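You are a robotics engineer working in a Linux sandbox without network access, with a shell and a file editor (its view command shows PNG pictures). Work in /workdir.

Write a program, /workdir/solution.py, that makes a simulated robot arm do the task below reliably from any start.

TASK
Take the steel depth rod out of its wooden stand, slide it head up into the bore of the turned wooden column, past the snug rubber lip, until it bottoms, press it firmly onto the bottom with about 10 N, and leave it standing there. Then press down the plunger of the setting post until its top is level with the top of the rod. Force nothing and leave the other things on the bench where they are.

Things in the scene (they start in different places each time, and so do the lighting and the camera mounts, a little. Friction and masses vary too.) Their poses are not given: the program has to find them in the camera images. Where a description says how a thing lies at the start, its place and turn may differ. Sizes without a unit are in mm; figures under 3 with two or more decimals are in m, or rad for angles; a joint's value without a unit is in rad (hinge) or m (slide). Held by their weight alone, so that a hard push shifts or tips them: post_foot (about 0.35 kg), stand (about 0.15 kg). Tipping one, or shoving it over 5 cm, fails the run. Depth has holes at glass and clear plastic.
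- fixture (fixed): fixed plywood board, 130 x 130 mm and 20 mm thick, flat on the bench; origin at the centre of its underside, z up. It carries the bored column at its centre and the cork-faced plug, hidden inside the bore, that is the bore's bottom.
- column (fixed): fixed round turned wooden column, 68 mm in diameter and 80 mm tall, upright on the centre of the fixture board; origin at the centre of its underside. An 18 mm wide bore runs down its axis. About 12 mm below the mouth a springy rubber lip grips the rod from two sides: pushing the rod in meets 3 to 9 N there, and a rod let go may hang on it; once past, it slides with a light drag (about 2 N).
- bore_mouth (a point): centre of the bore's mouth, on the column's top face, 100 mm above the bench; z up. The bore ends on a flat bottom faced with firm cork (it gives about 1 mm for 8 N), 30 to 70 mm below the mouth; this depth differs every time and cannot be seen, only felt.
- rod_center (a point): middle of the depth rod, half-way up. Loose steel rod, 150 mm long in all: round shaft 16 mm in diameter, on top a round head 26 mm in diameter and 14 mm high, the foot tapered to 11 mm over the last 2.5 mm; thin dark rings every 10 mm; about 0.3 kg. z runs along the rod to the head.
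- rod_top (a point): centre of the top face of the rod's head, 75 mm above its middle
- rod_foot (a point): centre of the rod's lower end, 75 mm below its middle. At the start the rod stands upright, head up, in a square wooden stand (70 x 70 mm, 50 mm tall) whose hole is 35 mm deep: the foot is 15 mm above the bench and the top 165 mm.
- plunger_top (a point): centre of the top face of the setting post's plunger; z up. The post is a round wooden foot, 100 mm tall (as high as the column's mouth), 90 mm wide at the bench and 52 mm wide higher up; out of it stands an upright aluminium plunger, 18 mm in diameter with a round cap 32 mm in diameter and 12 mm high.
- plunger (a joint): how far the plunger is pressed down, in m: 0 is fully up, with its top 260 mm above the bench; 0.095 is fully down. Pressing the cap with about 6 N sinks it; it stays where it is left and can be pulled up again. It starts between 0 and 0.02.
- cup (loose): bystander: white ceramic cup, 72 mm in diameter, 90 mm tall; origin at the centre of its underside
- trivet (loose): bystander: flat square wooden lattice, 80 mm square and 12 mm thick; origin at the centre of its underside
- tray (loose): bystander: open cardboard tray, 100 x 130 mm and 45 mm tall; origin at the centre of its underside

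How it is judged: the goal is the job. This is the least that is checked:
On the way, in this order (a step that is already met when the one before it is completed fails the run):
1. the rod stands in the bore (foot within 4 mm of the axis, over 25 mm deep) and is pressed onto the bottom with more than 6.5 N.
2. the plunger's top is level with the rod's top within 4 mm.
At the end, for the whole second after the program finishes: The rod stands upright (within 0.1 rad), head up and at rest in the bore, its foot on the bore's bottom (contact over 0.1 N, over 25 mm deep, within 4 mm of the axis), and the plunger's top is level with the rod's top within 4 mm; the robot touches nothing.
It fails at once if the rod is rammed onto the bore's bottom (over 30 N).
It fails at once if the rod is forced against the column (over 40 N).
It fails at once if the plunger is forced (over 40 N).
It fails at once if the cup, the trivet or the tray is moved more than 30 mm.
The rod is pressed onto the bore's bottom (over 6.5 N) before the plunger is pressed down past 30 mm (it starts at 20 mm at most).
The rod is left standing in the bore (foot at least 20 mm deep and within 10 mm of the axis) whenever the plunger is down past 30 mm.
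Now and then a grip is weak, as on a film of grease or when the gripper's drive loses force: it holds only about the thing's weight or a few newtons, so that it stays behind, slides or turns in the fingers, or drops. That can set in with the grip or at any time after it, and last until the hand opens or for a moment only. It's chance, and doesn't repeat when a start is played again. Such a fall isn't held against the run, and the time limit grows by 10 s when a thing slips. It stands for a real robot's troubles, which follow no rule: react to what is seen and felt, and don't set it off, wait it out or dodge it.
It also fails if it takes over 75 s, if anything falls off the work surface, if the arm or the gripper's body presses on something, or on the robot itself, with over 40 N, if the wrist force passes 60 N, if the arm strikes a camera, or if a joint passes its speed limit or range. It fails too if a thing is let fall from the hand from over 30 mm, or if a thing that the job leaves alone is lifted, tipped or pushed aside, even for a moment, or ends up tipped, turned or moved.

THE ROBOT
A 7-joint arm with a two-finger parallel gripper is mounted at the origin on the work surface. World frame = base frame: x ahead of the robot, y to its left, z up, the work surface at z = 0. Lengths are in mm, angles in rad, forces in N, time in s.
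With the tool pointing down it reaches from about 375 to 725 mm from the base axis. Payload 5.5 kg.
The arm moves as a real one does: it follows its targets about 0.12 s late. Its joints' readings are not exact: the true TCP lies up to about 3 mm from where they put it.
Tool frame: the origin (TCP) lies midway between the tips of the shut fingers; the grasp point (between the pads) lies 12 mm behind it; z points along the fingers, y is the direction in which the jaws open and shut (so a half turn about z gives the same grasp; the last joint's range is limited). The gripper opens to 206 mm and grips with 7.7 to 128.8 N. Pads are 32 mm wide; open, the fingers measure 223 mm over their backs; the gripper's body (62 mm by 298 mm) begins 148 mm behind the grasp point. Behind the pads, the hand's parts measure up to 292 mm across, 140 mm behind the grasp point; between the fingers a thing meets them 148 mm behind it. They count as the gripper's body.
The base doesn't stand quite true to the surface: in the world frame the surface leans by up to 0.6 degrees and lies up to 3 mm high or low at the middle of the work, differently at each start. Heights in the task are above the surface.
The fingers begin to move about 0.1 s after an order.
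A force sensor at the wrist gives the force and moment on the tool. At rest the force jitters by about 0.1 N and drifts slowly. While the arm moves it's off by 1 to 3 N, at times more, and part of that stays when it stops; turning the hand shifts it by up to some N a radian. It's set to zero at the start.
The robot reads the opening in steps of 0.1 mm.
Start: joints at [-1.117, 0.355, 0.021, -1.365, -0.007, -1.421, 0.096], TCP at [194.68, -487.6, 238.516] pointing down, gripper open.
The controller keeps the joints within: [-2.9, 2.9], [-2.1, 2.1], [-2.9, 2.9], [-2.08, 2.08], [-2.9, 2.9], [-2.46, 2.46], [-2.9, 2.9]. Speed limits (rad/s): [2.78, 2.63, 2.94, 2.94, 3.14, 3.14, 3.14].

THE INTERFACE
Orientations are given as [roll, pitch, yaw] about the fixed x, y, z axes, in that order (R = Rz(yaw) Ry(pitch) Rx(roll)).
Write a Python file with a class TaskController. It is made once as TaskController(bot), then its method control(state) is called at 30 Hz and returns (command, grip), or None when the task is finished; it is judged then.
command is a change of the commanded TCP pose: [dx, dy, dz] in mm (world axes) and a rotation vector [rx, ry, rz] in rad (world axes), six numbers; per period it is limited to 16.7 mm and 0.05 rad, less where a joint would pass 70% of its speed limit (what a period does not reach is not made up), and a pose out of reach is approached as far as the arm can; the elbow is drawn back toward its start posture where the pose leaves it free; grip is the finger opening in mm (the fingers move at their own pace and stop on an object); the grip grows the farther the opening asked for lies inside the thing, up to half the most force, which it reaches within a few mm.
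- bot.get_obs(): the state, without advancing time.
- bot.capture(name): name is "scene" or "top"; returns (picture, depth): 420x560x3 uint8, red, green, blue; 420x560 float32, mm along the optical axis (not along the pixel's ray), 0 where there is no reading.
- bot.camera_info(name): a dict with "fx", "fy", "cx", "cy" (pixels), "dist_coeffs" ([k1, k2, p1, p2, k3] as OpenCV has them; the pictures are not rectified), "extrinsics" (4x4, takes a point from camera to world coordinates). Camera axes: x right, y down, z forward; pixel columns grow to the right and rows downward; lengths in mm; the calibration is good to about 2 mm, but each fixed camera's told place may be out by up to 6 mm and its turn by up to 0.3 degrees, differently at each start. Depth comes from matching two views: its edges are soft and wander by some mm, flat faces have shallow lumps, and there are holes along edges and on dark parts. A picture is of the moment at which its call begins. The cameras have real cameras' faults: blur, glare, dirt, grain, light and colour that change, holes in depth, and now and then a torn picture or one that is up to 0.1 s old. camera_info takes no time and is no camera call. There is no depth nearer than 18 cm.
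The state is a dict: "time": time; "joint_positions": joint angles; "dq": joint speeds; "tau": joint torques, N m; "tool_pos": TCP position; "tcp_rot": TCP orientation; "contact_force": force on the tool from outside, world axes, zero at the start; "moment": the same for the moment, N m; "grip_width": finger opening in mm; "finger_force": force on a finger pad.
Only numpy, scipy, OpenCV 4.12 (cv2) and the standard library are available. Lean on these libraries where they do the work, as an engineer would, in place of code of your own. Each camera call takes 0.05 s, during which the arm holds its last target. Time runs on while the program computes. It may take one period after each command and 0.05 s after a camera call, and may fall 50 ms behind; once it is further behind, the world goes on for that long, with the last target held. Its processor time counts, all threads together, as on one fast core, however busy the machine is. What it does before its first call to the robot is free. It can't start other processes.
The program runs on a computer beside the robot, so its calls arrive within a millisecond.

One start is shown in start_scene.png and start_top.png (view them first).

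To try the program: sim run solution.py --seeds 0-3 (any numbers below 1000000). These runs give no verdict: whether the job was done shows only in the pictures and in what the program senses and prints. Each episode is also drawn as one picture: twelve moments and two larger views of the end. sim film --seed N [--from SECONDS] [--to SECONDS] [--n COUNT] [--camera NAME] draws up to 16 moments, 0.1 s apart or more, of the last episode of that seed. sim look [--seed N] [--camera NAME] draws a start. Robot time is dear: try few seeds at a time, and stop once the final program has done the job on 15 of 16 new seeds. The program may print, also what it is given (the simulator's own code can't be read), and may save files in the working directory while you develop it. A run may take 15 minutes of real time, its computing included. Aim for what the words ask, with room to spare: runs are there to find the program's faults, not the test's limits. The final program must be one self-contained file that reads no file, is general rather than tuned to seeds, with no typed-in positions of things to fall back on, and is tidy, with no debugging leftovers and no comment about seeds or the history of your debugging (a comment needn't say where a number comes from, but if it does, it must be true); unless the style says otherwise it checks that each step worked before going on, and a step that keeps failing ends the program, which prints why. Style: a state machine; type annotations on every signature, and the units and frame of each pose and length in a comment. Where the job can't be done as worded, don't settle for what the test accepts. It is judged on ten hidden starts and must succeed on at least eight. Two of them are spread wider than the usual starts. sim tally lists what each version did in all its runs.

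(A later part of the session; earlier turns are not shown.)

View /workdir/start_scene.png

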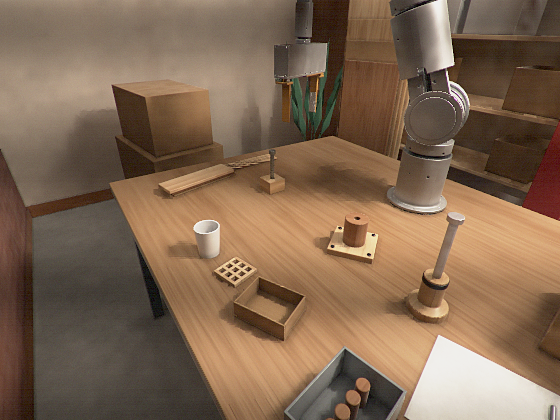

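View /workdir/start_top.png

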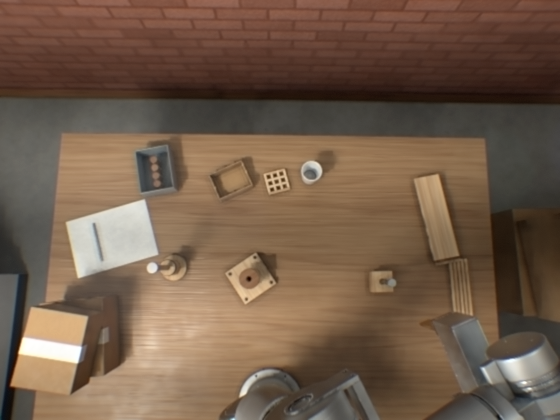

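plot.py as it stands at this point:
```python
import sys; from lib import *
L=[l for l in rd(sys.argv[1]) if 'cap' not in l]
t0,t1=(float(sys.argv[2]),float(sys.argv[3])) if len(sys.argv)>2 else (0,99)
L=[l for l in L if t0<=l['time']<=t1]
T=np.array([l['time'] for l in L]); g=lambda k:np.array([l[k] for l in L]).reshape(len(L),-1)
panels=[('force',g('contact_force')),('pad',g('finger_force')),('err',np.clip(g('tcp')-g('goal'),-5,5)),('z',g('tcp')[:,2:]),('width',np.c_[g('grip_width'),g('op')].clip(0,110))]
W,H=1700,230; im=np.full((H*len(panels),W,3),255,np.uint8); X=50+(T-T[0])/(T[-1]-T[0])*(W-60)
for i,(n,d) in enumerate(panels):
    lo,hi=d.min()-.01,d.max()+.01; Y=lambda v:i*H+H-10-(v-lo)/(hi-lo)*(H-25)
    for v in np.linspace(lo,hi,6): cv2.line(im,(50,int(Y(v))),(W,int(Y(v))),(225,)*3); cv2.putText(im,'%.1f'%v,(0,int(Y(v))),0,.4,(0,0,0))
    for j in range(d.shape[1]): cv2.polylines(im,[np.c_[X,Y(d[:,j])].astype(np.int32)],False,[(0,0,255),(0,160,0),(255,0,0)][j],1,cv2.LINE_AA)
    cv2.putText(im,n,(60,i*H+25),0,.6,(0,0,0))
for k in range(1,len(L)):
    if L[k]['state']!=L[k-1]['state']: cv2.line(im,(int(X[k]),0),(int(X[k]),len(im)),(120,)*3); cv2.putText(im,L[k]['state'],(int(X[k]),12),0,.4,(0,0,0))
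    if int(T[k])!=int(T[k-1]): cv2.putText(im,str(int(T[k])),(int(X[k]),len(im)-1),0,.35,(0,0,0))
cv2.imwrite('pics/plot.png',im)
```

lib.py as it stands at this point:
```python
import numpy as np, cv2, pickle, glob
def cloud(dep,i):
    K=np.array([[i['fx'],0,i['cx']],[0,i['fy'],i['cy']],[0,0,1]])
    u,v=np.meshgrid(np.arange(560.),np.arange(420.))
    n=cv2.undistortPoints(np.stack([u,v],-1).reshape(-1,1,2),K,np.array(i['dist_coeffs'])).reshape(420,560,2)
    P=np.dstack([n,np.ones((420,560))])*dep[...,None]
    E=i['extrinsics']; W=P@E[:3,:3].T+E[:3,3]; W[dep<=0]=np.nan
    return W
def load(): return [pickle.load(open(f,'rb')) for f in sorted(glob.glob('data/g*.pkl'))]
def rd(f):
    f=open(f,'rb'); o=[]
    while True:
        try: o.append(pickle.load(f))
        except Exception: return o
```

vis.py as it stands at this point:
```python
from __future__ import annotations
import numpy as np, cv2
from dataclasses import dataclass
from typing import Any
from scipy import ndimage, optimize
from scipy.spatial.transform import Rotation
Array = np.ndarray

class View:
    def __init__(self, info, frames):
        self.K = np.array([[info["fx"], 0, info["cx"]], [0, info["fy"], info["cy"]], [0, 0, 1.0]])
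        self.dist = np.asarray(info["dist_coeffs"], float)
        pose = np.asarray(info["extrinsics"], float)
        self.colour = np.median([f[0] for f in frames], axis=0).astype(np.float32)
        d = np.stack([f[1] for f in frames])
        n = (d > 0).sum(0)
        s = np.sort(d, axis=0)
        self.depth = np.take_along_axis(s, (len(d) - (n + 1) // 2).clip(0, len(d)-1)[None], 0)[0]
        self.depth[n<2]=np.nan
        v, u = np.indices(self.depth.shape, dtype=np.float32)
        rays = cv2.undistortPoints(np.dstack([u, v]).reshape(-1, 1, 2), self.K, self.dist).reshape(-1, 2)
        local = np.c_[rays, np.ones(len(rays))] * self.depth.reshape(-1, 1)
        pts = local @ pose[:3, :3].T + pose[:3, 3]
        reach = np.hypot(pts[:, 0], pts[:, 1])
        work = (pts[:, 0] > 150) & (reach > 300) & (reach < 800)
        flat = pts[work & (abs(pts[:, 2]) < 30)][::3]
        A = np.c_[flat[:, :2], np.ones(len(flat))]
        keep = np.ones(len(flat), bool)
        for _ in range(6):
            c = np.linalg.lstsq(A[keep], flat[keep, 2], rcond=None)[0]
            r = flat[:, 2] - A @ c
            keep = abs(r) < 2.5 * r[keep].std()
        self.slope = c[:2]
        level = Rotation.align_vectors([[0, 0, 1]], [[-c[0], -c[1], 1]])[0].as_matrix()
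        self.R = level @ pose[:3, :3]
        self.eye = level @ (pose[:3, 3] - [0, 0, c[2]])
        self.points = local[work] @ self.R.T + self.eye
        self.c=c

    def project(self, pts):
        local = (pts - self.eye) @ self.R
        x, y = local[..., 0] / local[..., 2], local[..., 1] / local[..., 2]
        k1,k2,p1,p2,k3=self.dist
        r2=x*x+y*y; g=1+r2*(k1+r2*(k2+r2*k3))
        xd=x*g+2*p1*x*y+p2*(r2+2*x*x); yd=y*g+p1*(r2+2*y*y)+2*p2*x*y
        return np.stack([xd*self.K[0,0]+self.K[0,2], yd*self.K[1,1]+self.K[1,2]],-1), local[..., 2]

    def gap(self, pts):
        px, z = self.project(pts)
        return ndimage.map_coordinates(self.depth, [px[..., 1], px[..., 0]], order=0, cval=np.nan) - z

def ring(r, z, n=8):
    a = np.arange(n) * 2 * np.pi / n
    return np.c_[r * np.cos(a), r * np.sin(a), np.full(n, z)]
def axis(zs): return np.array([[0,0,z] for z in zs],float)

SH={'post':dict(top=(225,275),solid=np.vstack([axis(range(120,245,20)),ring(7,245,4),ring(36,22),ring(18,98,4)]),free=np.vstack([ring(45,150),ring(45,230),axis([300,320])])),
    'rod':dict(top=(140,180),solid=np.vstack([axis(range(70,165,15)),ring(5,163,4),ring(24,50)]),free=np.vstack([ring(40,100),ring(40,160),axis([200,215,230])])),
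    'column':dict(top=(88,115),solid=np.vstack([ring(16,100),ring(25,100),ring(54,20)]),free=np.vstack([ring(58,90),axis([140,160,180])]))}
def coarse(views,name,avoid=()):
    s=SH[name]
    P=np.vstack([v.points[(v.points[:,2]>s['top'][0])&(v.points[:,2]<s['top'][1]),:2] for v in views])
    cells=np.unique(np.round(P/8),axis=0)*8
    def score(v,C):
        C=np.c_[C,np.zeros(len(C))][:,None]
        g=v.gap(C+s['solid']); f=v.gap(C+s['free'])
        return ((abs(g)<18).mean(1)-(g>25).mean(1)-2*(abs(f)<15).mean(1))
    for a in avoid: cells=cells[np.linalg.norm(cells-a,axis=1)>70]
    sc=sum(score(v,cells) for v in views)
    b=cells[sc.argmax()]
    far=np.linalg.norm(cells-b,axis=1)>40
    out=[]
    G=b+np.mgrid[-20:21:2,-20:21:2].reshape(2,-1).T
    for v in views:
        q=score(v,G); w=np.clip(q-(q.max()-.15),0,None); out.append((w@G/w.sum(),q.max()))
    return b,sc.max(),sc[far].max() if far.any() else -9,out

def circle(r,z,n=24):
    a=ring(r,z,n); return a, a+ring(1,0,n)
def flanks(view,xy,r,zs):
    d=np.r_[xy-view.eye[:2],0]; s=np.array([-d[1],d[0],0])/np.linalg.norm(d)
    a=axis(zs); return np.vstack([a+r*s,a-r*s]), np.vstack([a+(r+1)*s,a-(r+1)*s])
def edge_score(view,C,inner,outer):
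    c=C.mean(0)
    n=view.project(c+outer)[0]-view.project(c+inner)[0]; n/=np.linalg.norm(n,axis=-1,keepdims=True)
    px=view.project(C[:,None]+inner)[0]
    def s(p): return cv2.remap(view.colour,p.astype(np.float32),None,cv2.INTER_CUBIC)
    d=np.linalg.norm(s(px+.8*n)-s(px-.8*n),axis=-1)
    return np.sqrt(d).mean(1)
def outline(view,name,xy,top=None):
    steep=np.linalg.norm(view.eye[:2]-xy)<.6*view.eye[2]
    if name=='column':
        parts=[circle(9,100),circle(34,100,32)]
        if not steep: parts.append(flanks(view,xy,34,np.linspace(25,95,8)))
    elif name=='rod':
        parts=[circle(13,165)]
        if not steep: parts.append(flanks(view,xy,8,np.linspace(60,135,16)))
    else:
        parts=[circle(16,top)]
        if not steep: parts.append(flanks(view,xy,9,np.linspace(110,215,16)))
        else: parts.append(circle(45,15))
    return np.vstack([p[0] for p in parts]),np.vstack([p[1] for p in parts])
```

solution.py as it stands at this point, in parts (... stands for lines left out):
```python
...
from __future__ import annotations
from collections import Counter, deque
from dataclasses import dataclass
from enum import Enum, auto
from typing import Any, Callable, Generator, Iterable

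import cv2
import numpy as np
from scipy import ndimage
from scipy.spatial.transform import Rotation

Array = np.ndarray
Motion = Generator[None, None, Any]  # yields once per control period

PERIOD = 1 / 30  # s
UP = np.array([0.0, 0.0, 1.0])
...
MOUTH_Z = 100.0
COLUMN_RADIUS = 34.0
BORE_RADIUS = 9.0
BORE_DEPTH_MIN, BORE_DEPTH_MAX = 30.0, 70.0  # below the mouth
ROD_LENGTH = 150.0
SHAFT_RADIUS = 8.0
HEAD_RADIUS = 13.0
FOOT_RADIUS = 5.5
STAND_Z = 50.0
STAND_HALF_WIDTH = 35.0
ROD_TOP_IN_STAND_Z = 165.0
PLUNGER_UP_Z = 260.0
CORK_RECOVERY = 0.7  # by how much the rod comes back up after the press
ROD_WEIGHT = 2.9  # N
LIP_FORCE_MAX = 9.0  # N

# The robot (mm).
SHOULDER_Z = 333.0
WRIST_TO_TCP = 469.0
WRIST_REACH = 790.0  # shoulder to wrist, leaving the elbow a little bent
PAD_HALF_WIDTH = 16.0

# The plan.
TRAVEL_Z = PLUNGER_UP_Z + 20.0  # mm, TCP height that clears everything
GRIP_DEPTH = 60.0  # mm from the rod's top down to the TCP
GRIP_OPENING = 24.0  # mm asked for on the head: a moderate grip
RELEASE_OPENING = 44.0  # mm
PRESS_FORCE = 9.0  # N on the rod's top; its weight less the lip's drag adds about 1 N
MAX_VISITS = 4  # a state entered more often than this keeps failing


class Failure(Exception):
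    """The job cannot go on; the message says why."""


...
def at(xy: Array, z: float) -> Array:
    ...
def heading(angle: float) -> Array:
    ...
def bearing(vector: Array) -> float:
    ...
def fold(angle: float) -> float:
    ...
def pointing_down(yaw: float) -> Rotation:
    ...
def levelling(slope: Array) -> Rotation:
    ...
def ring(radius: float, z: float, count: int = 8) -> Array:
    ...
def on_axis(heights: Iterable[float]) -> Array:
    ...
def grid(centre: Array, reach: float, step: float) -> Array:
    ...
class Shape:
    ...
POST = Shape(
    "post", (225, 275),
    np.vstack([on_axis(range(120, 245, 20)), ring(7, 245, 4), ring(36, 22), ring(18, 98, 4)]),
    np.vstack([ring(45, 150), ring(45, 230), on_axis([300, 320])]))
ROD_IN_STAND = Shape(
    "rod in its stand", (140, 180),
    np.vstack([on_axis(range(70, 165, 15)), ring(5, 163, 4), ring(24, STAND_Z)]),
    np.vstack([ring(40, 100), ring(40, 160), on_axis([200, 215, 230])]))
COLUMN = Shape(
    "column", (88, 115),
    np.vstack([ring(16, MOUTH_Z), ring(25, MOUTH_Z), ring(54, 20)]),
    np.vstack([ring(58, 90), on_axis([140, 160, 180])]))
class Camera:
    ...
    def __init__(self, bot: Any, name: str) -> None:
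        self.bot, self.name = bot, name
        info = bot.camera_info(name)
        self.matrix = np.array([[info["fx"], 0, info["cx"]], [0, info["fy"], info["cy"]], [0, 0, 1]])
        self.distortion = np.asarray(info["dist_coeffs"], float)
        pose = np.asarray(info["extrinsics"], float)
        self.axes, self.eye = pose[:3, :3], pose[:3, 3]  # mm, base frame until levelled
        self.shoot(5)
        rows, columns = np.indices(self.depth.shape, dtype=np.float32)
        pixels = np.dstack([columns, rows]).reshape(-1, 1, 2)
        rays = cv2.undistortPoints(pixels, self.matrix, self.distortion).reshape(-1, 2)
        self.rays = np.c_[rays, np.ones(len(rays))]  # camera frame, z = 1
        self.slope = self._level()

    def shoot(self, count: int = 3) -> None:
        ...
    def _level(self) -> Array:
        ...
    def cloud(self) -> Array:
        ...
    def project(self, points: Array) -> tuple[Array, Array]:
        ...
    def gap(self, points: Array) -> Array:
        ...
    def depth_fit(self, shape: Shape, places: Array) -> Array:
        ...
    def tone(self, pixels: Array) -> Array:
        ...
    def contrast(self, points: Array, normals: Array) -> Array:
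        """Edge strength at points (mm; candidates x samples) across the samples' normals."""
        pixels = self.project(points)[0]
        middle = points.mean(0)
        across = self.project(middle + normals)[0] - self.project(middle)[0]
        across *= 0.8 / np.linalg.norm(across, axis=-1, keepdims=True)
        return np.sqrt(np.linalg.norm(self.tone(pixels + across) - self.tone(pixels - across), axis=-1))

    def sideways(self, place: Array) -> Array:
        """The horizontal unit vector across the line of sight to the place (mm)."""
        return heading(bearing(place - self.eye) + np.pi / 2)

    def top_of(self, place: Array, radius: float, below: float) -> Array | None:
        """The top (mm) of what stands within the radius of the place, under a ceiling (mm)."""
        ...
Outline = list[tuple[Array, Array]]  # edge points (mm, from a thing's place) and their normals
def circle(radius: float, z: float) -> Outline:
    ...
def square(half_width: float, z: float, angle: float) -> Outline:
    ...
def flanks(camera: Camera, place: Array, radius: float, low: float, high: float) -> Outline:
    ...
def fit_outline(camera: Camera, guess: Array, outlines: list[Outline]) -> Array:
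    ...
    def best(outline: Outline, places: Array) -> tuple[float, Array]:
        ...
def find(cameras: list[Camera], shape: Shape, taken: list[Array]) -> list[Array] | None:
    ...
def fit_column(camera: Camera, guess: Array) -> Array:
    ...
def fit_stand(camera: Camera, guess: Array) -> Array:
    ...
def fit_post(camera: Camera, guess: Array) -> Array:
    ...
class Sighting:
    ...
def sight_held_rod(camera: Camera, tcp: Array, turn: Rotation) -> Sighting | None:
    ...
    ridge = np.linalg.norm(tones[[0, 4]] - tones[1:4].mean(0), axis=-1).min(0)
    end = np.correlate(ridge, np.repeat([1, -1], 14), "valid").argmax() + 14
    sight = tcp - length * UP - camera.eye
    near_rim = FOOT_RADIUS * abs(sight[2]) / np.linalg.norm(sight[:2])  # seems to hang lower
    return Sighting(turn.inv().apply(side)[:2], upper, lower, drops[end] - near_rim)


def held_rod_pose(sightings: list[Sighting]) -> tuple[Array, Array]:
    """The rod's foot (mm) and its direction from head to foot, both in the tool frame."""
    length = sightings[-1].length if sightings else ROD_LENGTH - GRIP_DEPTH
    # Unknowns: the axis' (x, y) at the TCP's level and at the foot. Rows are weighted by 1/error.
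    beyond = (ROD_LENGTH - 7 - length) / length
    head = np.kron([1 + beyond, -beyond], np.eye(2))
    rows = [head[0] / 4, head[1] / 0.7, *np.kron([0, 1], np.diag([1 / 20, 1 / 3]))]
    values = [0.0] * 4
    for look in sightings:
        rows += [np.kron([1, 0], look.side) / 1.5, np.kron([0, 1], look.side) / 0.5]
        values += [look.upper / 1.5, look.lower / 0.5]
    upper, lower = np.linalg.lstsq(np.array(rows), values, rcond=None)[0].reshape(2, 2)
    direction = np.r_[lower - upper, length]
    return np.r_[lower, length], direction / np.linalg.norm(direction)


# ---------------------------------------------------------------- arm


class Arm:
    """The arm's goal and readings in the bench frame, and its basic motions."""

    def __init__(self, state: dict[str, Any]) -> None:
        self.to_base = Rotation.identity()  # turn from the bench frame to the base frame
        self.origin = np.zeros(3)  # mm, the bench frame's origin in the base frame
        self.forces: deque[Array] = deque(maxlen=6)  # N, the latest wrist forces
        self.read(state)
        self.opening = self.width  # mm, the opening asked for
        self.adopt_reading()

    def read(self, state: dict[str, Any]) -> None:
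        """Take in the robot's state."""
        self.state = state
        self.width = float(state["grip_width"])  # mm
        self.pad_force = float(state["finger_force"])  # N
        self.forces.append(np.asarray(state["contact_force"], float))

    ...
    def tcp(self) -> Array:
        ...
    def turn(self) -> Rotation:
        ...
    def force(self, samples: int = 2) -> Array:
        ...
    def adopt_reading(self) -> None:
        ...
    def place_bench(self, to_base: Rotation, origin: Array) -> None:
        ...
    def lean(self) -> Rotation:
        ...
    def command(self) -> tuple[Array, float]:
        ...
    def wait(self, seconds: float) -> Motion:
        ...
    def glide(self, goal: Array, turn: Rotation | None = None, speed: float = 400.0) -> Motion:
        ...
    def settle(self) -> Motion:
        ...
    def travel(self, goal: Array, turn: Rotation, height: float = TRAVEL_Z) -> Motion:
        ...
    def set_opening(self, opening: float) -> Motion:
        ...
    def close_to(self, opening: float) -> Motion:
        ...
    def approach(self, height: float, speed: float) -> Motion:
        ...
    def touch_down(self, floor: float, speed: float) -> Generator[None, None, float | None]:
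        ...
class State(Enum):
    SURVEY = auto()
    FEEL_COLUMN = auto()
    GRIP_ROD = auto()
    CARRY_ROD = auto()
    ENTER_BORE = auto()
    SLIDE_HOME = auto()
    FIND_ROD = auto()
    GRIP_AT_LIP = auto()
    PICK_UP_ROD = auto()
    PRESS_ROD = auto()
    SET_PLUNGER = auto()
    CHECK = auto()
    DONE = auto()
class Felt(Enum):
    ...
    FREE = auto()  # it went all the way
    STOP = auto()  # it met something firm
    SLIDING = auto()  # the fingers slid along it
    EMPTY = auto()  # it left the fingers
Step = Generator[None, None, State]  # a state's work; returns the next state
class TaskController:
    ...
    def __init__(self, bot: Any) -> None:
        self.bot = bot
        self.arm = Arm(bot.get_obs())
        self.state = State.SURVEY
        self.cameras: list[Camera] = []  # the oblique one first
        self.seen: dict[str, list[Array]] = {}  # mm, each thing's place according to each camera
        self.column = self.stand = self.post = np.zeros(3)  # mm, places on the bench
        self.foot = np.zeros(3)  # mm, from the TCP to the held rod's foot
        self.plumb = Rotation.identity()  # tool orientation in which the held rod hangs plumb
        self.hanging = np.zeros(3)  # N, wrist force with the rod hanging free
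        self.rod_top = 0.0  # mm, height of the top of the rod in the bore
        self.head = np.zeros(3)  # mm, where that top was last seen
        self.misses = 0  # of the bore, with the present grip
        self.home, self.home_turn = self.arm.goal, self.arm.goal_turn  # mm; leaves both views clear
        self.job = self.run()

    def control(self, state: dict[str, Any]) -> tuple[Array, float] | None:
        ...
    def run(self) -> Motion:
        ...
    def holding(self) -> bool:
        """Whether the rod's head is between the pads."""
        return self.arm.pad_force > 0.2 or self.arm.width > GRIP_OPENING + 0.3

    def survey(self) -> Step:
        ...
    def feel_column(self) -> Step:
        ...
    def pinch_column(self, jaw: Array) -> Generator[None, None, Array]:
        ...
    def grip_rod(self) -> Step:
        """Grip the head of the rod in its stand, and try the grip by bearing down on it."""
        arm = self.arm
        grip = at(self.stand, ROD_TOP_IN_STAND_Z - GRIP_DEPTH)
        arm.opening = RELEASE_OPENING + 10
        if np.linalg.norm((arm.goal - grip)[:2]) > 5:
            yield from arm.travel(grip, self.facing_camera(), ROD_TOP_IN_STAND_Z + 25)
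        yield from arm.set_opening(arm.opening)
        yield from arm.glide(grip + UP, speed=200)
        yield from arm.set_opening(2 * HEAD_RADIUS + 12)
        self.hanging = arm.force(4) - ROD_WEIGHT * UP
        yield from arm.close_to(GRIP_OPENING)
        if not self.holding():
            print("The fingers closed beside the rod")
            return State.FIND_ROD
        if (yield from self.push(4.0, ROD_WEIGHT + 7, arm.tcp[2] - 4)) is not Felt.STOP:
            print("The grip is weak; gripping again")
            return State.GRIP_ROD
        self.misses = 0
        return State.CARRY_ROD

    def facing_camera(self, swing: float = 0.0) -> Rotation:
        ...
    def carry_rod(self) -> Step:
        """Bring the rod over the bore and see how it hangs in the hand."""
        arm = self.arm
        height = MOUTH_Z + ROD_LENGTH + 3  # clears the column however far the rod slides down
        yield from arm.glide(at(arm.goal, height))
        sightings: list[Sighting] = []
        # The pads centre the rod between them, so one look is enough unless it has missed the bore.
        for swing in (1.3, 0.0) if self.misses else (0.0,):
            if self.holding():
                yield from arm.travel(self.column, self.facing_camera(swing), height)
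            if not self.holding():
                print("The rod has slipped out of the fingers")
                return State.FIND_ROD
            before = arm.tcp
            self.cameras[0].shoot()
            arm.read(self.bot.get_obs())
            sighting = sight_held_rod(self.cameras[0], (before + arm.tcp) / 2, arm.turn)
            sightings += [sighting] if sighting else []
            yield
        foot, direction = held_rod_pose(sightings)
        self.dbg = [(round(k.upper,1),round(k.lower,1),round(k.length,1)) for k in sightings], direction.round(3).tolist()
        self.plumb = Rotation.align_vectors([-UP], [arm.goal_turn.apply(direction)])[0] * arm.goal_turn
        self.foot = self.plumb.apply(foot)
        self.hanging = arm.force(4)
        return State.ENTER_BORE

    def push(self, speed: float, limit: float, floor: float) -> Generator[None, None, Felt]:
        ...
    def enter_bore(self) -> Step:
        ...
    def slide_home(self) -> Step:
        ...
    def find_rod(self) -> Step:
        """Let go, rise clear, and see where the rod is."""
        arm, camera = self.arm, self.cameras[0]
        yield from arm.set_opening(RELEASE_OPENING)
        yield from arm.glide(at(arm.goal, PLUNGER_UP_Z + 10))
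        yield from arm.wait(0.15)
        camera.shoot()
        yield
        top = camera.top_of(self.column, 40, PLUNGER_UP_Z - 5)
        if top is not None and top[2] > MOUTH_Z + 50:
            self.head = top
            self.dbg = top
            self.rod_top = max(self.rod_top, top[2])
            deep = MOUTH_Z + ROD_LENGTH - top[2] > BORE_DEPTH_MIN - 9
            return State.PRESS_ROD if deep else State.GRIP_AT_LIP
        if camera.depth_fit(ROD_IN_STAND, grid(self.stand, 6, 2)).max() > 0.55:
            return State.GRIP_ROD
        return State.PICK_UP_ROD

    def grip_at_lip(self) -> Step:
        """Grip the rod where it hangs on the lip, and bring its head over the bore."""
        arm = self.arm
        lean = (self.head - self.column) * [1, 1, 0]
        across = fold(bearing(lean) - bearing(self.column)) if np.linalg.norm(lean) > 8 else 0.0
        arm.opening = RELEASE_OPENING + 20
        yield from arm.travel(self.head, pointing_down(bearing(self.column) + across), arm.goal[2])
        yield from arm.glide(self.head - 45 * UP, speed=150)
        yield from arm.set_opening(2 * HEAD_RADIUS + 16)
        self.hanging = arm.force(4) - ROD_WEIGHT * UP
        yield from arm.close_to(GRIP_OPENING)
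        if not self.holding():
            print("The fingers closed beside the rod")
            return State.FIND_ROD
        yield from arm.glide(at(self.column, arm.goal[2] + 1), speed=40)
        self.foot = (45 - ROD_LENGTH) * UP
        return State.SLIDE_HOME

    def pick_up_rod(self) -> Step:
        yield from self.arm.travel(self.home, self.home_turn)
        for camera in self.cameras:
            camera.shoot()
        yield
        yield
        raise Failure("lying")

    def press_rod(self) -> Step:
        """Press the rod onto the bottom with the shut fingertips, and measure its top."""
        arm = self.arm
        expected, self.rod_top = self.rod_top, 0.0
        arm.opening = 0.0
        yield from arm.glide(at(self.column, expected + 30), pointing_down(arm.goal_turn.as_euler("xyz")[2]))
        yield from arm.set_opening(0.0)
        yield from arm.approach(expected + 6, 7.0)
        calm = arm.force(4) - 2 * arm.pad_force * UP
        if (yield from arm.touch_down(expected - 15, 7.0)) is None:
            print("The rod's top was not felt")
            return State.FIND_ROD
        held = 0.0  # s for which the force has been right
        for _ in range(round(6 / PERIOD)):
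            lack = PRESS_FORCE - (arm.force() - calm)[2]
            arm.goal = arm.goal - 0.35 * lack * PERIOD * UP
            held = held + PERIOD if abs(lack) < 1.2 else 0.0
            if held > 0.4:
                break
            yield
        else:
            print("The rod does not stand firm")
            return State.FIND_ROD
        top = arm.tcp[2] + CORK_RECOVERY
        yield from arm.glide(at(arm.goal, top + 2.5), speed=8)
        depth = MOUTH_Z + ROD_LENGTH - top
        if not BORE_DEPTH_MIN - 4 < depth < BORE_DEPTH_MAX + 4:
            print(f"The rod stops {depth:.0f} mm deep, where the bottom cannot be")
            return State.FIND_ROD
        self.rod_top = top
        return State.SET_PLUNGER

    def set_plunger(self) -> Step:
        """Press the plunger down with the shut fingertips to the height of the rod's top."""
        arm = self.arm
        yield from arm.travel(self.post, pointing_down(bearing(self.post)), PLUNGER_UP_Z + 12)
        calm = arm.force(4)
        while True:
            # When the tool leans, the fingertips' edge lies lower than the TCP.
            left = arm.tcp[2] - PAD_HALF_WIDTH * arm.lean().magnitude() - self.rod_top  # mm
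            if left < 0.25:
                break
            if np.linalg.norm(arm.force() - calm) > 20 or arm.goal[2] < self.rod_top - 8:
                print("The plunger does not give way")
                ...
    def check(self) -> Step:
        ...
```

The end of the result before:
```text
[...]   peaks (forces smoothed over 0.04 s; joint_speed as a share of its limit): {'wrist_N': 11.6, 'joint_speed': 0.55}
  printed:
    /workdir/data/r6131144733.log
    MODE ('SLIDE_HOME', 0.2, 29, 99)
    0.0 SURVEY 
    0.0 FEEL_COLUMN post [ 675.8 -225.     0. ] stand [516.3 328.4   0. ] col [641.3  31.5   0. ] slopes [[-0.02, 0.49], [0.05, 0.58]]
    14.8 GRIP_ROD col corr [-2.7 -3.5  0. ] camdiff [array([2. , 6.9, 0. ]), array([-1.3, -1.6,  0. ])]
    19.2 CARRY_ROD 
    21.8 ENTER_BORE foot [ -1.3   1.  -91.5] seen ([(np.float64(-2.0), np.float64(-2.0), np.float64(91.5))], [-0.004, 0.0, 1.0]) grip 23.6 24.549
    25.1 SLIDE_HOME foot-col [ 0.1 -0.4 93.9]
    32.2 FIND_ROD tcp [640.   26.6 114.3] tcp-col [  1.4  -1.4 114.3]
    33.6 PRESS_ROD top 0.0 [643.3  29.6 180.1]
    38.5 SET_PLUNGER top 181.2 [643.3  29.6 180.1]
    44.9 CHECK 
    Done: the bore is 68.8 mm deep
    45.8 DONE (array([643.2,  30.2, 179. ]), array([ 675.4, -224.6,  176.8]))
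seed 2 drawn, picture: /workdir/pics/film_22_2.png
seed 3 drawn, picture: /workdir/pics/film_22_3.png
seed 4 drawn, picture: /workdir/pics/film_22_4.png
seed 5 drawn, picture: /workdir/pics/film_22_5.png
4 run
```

```bash
cd /workdir; . ./injf.sh; F='^seed|peaks|MODE|/workdir/data|^    [A-Z]|^    [2-9][0-9]\.'; inj 1 "[('SLIDE_HOME',0.0,25.65,99)]" | grep -E "$F"; inj 1 "[('SLIDE_HOME',0.3,29,99)]"| grep -E "$F";  inj 2-4 "[('CARRY_ROD',1.0,27,99),('CARRY_ROD',1.2,27,99),('CARRY_ROD',1.35,27,99)]"| grep -E "$F"
```

```text
seed 1: ran (48.66 s, 0.44 s of it while the program computed)
  peaks (forces smoothed over 0.04 s; joint_speed as a share of its limit): {'wrist_N': 14.23, 'joint_speed': 0.4}
    /workdir/data/r6253104000.log
    MODE ('SLIDE_HOME', 0.0, 25.65, 99)
    The grip is weak; gripping again
    21.1 CARRY_ROD 
    24.0 ENTER_BORE foot [ -1.2   1.1 -88.9] seen ([(np.float64(-2.0), np.float64(-1.5), np.float64(88.9))], [0.001, -0.0, 1.0]) grip 23.6 24.549
    27.3 SLIDE_HOME foot-col [ 0.1 -0.4 93.9]
    34.5 FIND_ROD tcp [618.2  59.4 111.8] tcp-col [  1.3  -1.5 111.8]
    35.9 PRESS_ROD top 0.0 [619.4  62.  200.4]
    40.6 SET_PLUNGER top 201.2 [619.4  62.  200.4]
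    46.5 CHECK 
    Done: the bore is 48.8 mm deep
    47.4 DONE (array([619. ,  62.6, 199.1]), array([658.7, 248.8, 201. ]))
seed 1 drawn, picture: /workdir/pics/film_23_1.png
seed 1: ran (57.21 s, 0.72 s of it while the program computed)
  peaks (forces smoothed over 0.04 s; joint_speed as a share of its limit): {'wrist_N': 9.56, 'joint_speed': 0.4}
    /workdir/data/r6338095580.log
    MODE ('SLIDE_HOME', 0.3, 29, 99)
    20.9 ENTER_BORE foot [ -1.3   1.1 -89. ] seen ([(np.float64(-2.0), np.float64(-2.0), np.float64(89.0))], [-0.004, 0.0, 1.0]) grip 23.6 24.549
    24.3 SLIDE_HOME foot-col [ 0.1 -0.4 93.9]
    31.4 FIND_ROD tcp [618.2  59.4 111.8] tcp-col [  1.3  -1.5 111.8]
    32.8 PRESS_ROD top 0.0 [597.   88.7 228.7]
    The rod's top was not felt
    36.9 FIND_ROD tcp [617.1  60.5 214.8] tcp-col [  0.1  -0.4 214.8]
    38.1 PRESS_ROD top 0.0 [597.5  90.8 228.4]
    The rod's top was not felt
    42.2 FIND_ROD tcp [617.   60.5 214.5] tcp-col [  0.1  -0.4 214.5]
    43.4 PRESS_ROD top 0.0 [597.1  89.9 226.8]
    The rod's top was not felt
    47.5 FIND_ROD tcp [617.   60.5 212.9] tcp-col [  0.1  -0.4 212.9]
    48.6 GRIP_AT_LIP 
    52.6 SLIDE_HOME foot-col [-0.1  0.2 80.9]
    Stopped in FIND_ROD: the step did not work in 4 tries
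    55.9 FIND_ROD tcp [617.5  60.2 155.4] tcp-col [  0.6  -0.8 155.4]
seed 1 drawn, picture: /workdir/pics/film_24_1.png
seed 2: ran (38.43 s, 0.39 s of it while the program computed)
  peaks (forces smoothed over 0.04 s; joint_speed as a share of its limit): {'wrist_N': 9.94, 'joint_speed': 0.47}
    /workdir/data/r6451889497.log
    MODE ('CARRY_ROD', 1.0, 27, 99)
    21.9 ENTER_BORE foot [  0.  -0. -90.] seen ([], [0.0, 0.0, 1.0]) grip 0.0 27.048
    25.3 SLIDE_HOME foot-col [ 0.1 -0.4 93.9]
    32.4 FIND_ROD tcp [528.2  58.9 112.8] tcp-col [  0.   -0.4 112.8]
    33.8 PICK_UP_ROD 
    Stopped in PICK_UP_ROD: lying
seed 3: ran (39.08 s, 0.64 s of it while the program computed)
  peaks (forces smoothed over 0.04 s; joint_speed as a share of its limit): {'wrist_N': 12.72, 'joint_speed': 0.4}
    /workdir/data/r6451914544.log
    MODE ('CARRY_ROD', 1.2, 27, 99)
    20.1 CARRY_ROD 
    22.6 ENTER_BORE foot [ -0.   0. -90.] seen ([], [0.0, 0.0, 1.0]) grip 0.0 27.048
    25.9 SLIDE_HOME foot-col [ 0.1 -0.4 93.9]
    33.1 FIND_ROD tcp [524.7  51.5 112.8] tcp-col [  0.   -0.4 112.8]
    34.5 PICK_UP_ROD 
    Stopped in PICK_UP_ROD: lying
seed 4: ran (36.96 s, 0.39 s of it while the program computed)
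  peaks (forces smoothed over 0.04 s; joint_speed as a share of its limit): {'wrist_N': 8.94, 'joint_speed': 0.4}
    /workdir/data/r6452183138.log
    MODE ('CARRY_ROD', 1.35, 27, 99)
    20.6 ENTER_BORE foot [ -0.  -0. -90.] seen ([], [0.0, 0.0, 1.0]) grip 0.0 27.048
    23.9 SLIDE_HOME foot-col [ 0.1 -0.4 93.9]
    31.1 FIND_ROD tcp [647.7 -76.  113. ] tcp-col [  0.   -0.4 113. ]
    32.5 PICK_UP_ROD 
    Stopped in PICK_UP_ROD: lying
seed 2 drawn, picture: /workdir/pics/film_27_2.png
seed 3 drawn, picture: /workdir/pics/film_27_3.png
seed 4 drawn, picture: /workdir/pics/film_27_4.png
```

```bash
cd /workdir; python3 plot.py data/r6253104000.log 17 36; python3 - <<'E'
from lib import *
rows=[]
for f in ['6451889497','6451914544','6452183138']:
    L=rd(f'data/r{f}.log'); r=[]
    for n,sl in(('scene',np.s_[120:360,170:450]),('top',np.s_[150:300,170:400])):
        im=np.median([l['img'][0] for l in L if l.get('cap')==n][-3:],0).astype(np.uint8)[sl][...,::-1]
        r.append(cv2.resize(im,(int(im.shape[1]*480/im.shape[0]),480),interpolation=cv2.INTER_CUBIC))
    rows.append(np.hstack(r))
cv2.imwrite('pics/z.png',np.vstack(rows))
E
```

View /workdir/pics/plot.png

View /workdir/pics/z.png

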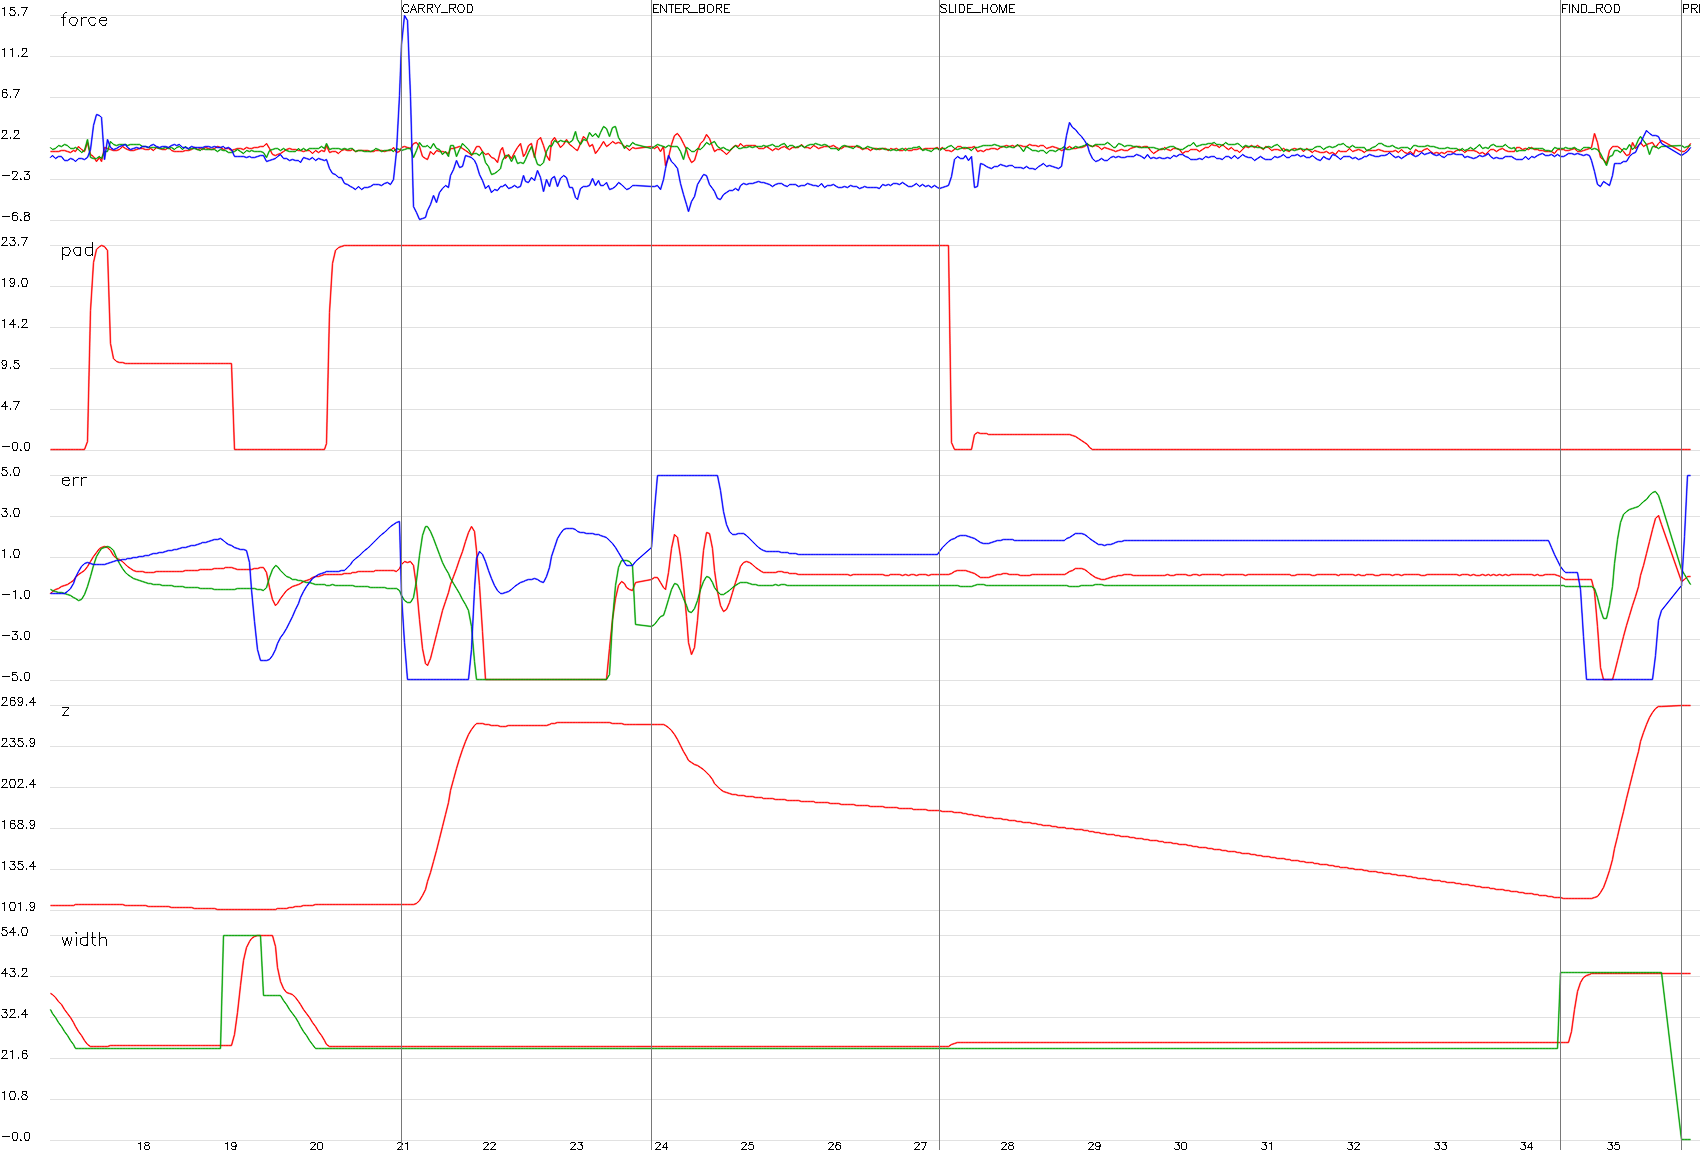

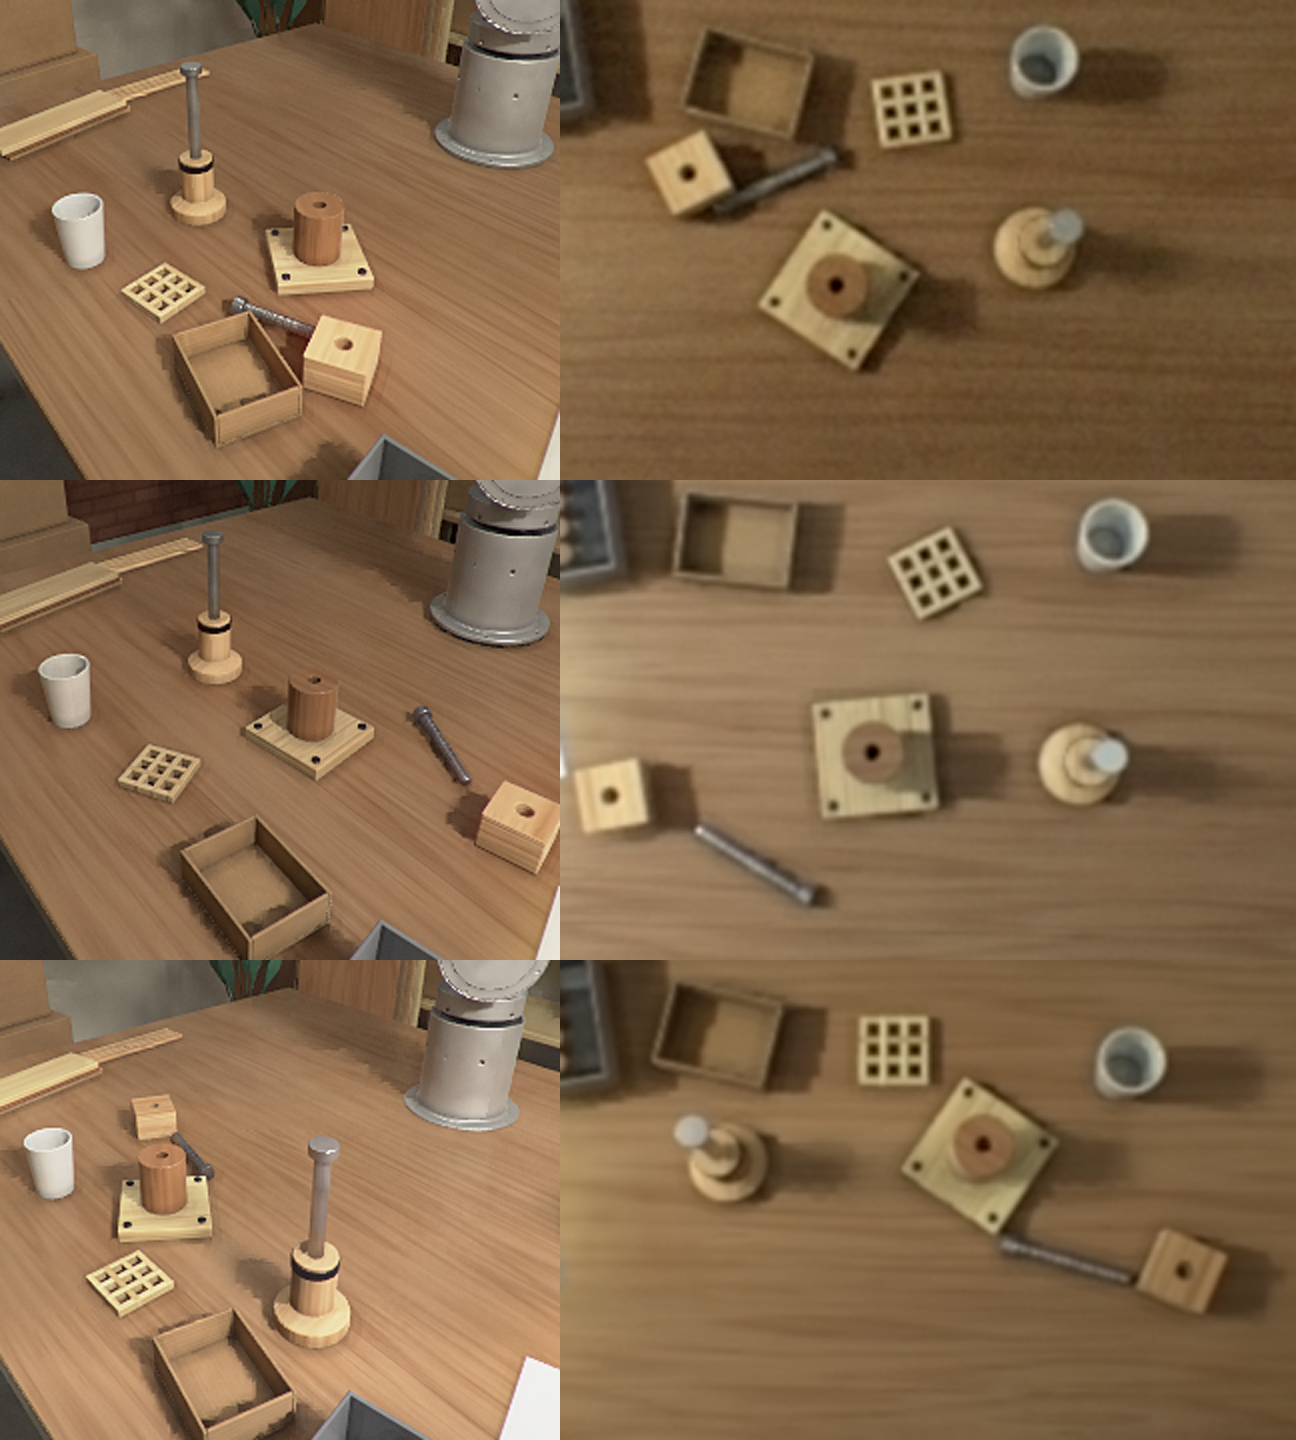

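```bash
cd /workdir; python3 - <<'E'
s=open('solution.py').read()
s=s.replace("from scipy import ndimage\n","from scipy import ndimage, optimize\n")
s=s.replace("        self.shoot(5)\n","        self.shoot(5)\n        self.first_colour = self.colour\n")
s=s.replace('''    def sideways(''','''    def change(self, points: Array) -> Array:
        """How much the colour at a two-dimensional array of points (mm) has changed since the start."""
        ratio = np.log((self.colour + 20) / (self.first_colour + 20))
        change = np.linalg.norm(ratio - cv2.blur(ratio, (61, 61)), axis=-1)  # less the light's own change
        return cv2.remap(np.minimum(change, 0.6), self.project(points)[0].astype(np.float32), None, cv2.INTER_LINEAR)

    def sideways(''')
s=s.replace('''# ---------------------------------------------------------------- arm''','''def find_new_bar(cameras: list[Camera]) -> tuple[Array, float] | None:
    """Middle (mm) and bearing (rad) of a rod-sized bar that was not on the bench at the start."""
    cell = 4.0  # mm
    x, y = np.meshgrid(np.arange(200, 850, cell), np.arange(-650, 650, cell), indexing="ij")
    points = np.dstack([x, y, np.full_like(x, 12.0)])
    change = sum(camera.change(points) for camera in cameras)
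    offsets = np.moveaxis(np.mgrid[-21:22, -21:22], 0, -1) * cell
    angles = np.radians(np.arange(0, 180, 5))
    scores = []
    for angle in angles:
        inside = abs(offsets @ heading(angle)[:2]) < ROD_LENGTH / 2
        across = abs(offsets @ heading(angle + np.pi / 2)[:2])
        bar, beside = inside & (across < 8), inside & (abs(across - 26) < 6)
        scores.append(cv2.filter2D(change, -1, bar / bar.sum() - beside / beside.sum()))
    turn, row, column = np.unravel_index(np.argmax(scores), np.shape(scores))
    return (points[row, column], angles[turn]) if np.max(scores) > 0.25 else None


def find_lying_rod(cameras: list[Camera]) -> tuple[Array, Array] | None:
    """The centres (mm) of the foot and of the top face of a fallen rod."""
    bar = find_new_bar(cameras)
    if bar is None:
        return None
    middle, angle = bar
    # Edge samples: mm from the foot, mm off the axis, and whether the edge faces along the rod.
    samples = [(s, r, 0) for s in np.linspace(8, 128, 9) for r in (-SHAFT_RADIUS, SHAFT_RADIUS)]
    samples += [(s, r, 0) for s in (139, 143, 147) for r in (-HEAD_RADIUS, HEAD_RADIUS)]
    samples += [(ROD_LENGTH, r, 1) for r in (-9, -3, 3, 9)] + [(0, r, 1) for r in (-3, 3)]
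    station, radius, facing = np.array(samples).T[..., None]

    def ends(guess: Array, along: Array) -> tuple[Array, Array]:
        """Foot and top from: shift along the bar, then the sideways shift and height of either end."""
        shift, foot_side, top_side, foot_z, top_z = guess[..., None]
        centre, left = at(middle, 0) + shift * along, np.cross(UP, along)
        half = np.sqrt(ROD_LENGTH**2 - (top_z - foot_z) ** 2) / 2 * along
        return centre - half + foot_side * left + foot_z * UP, centre + half + top_side * left + top_z * UP

    def misfit(guesses: Array, along: Array) -> Array:
        foot, top = ends(guesses, along)
        axis = foot[:, None] + (top - foot)[:, None] * station / ROD_LENGTH
        strength = 0.0
        for camera in cameras:
            side = np.cross(along, middle - camera.eye)
            side /= np.linalg.norm(side)
            strength += camera.contrast(axis + radius * side, np.where(facing, along, side)).mean(1)
        return 0.02 * (foot[:, 2] + top[:, 2]) - strength  # flat on the bench is likeliest

    bounds = [(-25, 25), (-16, 16), (-16, 16), (SHAFT_RADIUS, 55), (HEAD_RADIUS, 60)]
    fits = [(optimize.differential_evolution(
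        misfit, bounds, args=(along,), popsize=16, maxiter=50, tol=0, seed=0, polish=False,
        vectorized=True, updating="deferred"), along) for along in (heading(angle), -heading(angle))]
    best, along = min(fits, key=lambda fit: fit[0].fun)
    if DBG: print([(round(f.fun,2),f.x.round(1)) for f,_ in fits])
    return ends(best.x, along)

DBG=1
# ---------------------------------------------------------------- arm''')
s=s.replace("        self.read(state)\n        self.opening","        self.pad_forces: deque[float] = deque(maxlen=4)  # N\n        self.read(state)\n        self.opening")
s=s.replace("        self.forces.append(","        self.pad_forces.append(self.pad_force)\n        self.forces.append(")
s=s.replace("return self.arm.pad_force > 0.2 or self.arm.width > GRIP_OPENING + 0.3","return max(self.arm.pad_forces) > 0.2")
s=s.replace('''            deep = MOUTH_Z + ROD_LENGTH - top[2] > BORE_DEPTH_MIN - 9
            return State.PRESS_ROD if deep else State.GRIP_AT_LIP
''','''            deep = MOUTH_Z + ROD_LENGTH - top[2] > BORE_DEPTH_MIN - 7
            upright = np.linalg.norm((top - self.column)[:2]) < 20
            return State.PRESS_ROD if deep and upright else State.GRIP_AT_LIP
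''').replace("camera.top_of(self.column, 40,","camera.top_of(self.column, 60,")
s=s.replace('''        yield from arm.glide(at(self.column, arm.goal[2] + 1), speed=40)
        self.foot = (45 - ROD_LENGTH) * UP
        return State.SLIDE_HOME
''','''        self.foot = (45 - ROD_LENGTH) * UP
        if self.head[2] > MOUTH_Z + ROD_LENGTH - 8:  # it stands on the column, beside the mouth
            return State.CARRY_ROD
        yield from arm.glide(at(self.column, arm.goal[2] + 1), speed=40)
        return State.SLIDE_HOME
''')
a=s.index("    def pick_up_rod"); b=s.index("    def press_rod")
s=s[:a]+'''    def pick_up_rod(self) -> Step:
        """Grip a fallen rod's head lightly, and swing the rod upright about its foot."""
        arm = self.arm
        yield from arm.glide(at(arm.goal, TRAVEL_Z))
        yield from arm.glide(at(self.home, TRAVEL_Z), self.home_turn)
        yield from arm.wait(0.15)
        for camera in self.cameras:
            camera.shoot()
        ends = find_lying_rod(self.cameras)
        yield
        if ends is None:
            print("The rod is not to be seen")
            return State.PICK_UP_ROD
        foot, top = ends
        self.dbg = ends
        along = (top - foot) / np.linalg.norm(top - foot)
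        jaw = heading(bearing(along) + np.pi / 2)
        grip = top - 10 * along - (HEAD_RADIUS - 2) * UP  # mm, TCP
        from_post = grip - self.post
        if abs(from_post @ jaw) < HAND_HALF_LENGTH + 25 and -60 < from_post @ along < 110:
            raise Failure("the rod lies too close to the post for the hand")
        arm.opening = 2 * HEAD_RADIUS + 14
        turn = pointing_down(bearing(grip) + fold(bearing(along) - bearing(grip)))
        yield from arm.travel(grip, turn)
        yield from arm.approach(grip[2] + 22, 12.0)
        yield from arm.touch_down(grip[2], 12.0)
        yield from arm.wait(0.15)
        if arm.tcp[2] > grip[2] + 8:
            print("The fingers do not get down beside the rod's head")
            return State.PICK_UP_ROD
        yield from arm.close_to(PIVOT_OPENING)
        if not self.holding():
            print("The fingers closed beside the rod")
            return State.FIND_ROD
        # The arc tightens toward its end, which keeps the foot pressed to the bench.
        start, pivot, head = arm.goal, foot - SHAFT_RADIUS * UP, top - 7 * along
        for time in np.linspace(0, 1, round(2 / PERIOD)):
            share = time * time * (3 - 2 * time)
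            swing = Rotation.from_rotvec(-jaw * share * np.arccos(along[2]))
            arm.goal = start + pivot + swing.apply(head - pivot) - head - 8 * share**3 * UP
            yield
        yield from arm.close_to(GRIP_OPENING)
        self.foot = (pivot[2] - arm.tcp[2]) * UP
        self.misses = 1
        return State.CARRY_ROD

'''+s[b:]
s=s.replace("RELEASE_OPENING = 44.0","PIVOT_OPENING = 25.1  # mm asked for on the head: light enough for it to turn between the pads\nRELEASE_OPENING = 44.0").replace("PAD_HALF_WIDTH = 16.0\n","PAD_HALF_WIDTH = 16.0\nHAND_HALF_LENGTH = 149.0  # of the gripper's body, along the jaws' travel\n").replace("MAX_VISITS = 4","MAX_VISITS = 5")
s=s.replace('''def held_rod_pose(sightings: list[Sighting]) -> tuple[Array, Array]:
    """The rod's foot (mm) and its direction from head to foot, both in the tool frame."""
    length = sightings[-1].length if sightings else ROD_LENGTH - GRIP_DEPTH
''','''def held_rod_pose(sightings: list[Sighting], gripped_at: float) -> tuple[Array, Array]:
    """The rod's foot (mm) and its direction from head to foot, both in the tool frame.

    Without a sighting it hangs straight, as gripped: `gripped_at` mm above its foot.
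    """
    length = sightings[-1].length if sightings else gripped_at
''').replace("held_rod_pose(sightings)","held_rod_pose(sightings, -self.foot[2])").replace("        self.misses = 0\n        return State.CARRY_ROD","        self.foot = (GRIP_DEPTH - ROD_LENGTH) * UP\n        self.misses = 0\n        return State.CARRY_ROD")
open('solution.py','w').write(s)
E
cat > lying.py <<'E'
import sys,time; from lib import *
import solution as S
np.set_printoptions(precision=1,suppress=True)
class B:
    def __init__(s,c): s.c=c; s.i=0
    def camera_info(s,n): return s.c[0]['info']
    def capture(s,n): s.i+=1; return s.c[s.i%len(s.c)]['img']
rows=[]
for f in sys.argv[1:]:
    L=rd(f); cams=[]; st=[l for l in L if 'cap' not in l][-1]
    it=[i for i,l in enumerate(L) if l.get('cap')=='top'][7]
    for j,n in enumerate(('scene','top')):
        C=[l for l in L[:it+1] if l.get('cap')==n]; c=S.Camera(B(C[:5]),n); c.axes,c.eye=st['cams'][j]; c.bot=B(C[-3:]); c.shoot(); cams.append(c)
    t=time.time(); e=S.find_lying_rod(cams); print(e,time.time()-t)
    for c in cams:
        px=c.project(np.array(e))[0]; m=np.round(px.mean(0)).astype(int); h=50 if c is cams[0] else 36; k=300/(2*h)
        im=cv2.resize(cv2.getRectSubPix(c.colour.astype(np.uint8),(2*h,2*h),(m[0]-.5,m[1]-.5))[...,::-1].copy(),(300,300),interpolation=cv2.INTER_CUBIC)
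        for u,col in zip((px-m+h+.5)*k-.5,[(0,255,0),(0,0,255)]): cv2.circle(im,tuple(np.round(u).astype(int)),2,col,-1)
        rows.append(im)
cv2.imwrite('pics/z.png',np.vstack([np.hstack(rows[0::2]),np.hstack(rows[1::2])]))
E
sed -i 's/    return (points\[row, column\], angles/    if DBG: print("bar",np.max(scores))\n&/' solution.py
python3 lying.py data/r6451889497.log data/r6451914544.log data/r6452183138.log
```

View /workdir/pics/z.png

```text
bar 0.46637186
[(np.float64(-12.24), array([  8.4,  13.5, -10.4,  12.2,  46.1])), (np.float64(-13.01), array([22.2, -3.6, 15.9,  8.3, 15. ]))]
(array([642.6, 150.4,   8.3]), array([712.1,  16.2,  15. ])) 0.6507227420806885
bar 0.75626355
[(np.float64(-13.55), array([20.9, -4.1, -2.9,  9.4, 13.8])), (np.float64(-13.54), array([-19.6,  -4.2,   1.3,  18.7,  15.9]))]
(array([372.5, 117.1,   9.4]), array([446.4, 247.6,  13.8])) 0.612645149230957
bar 0.670811
[(np.float64(-14.37), array([-6.5,  0.6, -2.9, 13.6, 20.4])), (np.float64(-13.11), array([-3.4, 12.8,  3.1, 11. , 21.5]))]
(array([ 510.3, -248.5,   13.6]), array([ 552.5, -104.7,   20.4])) 0.5781838893890381
```

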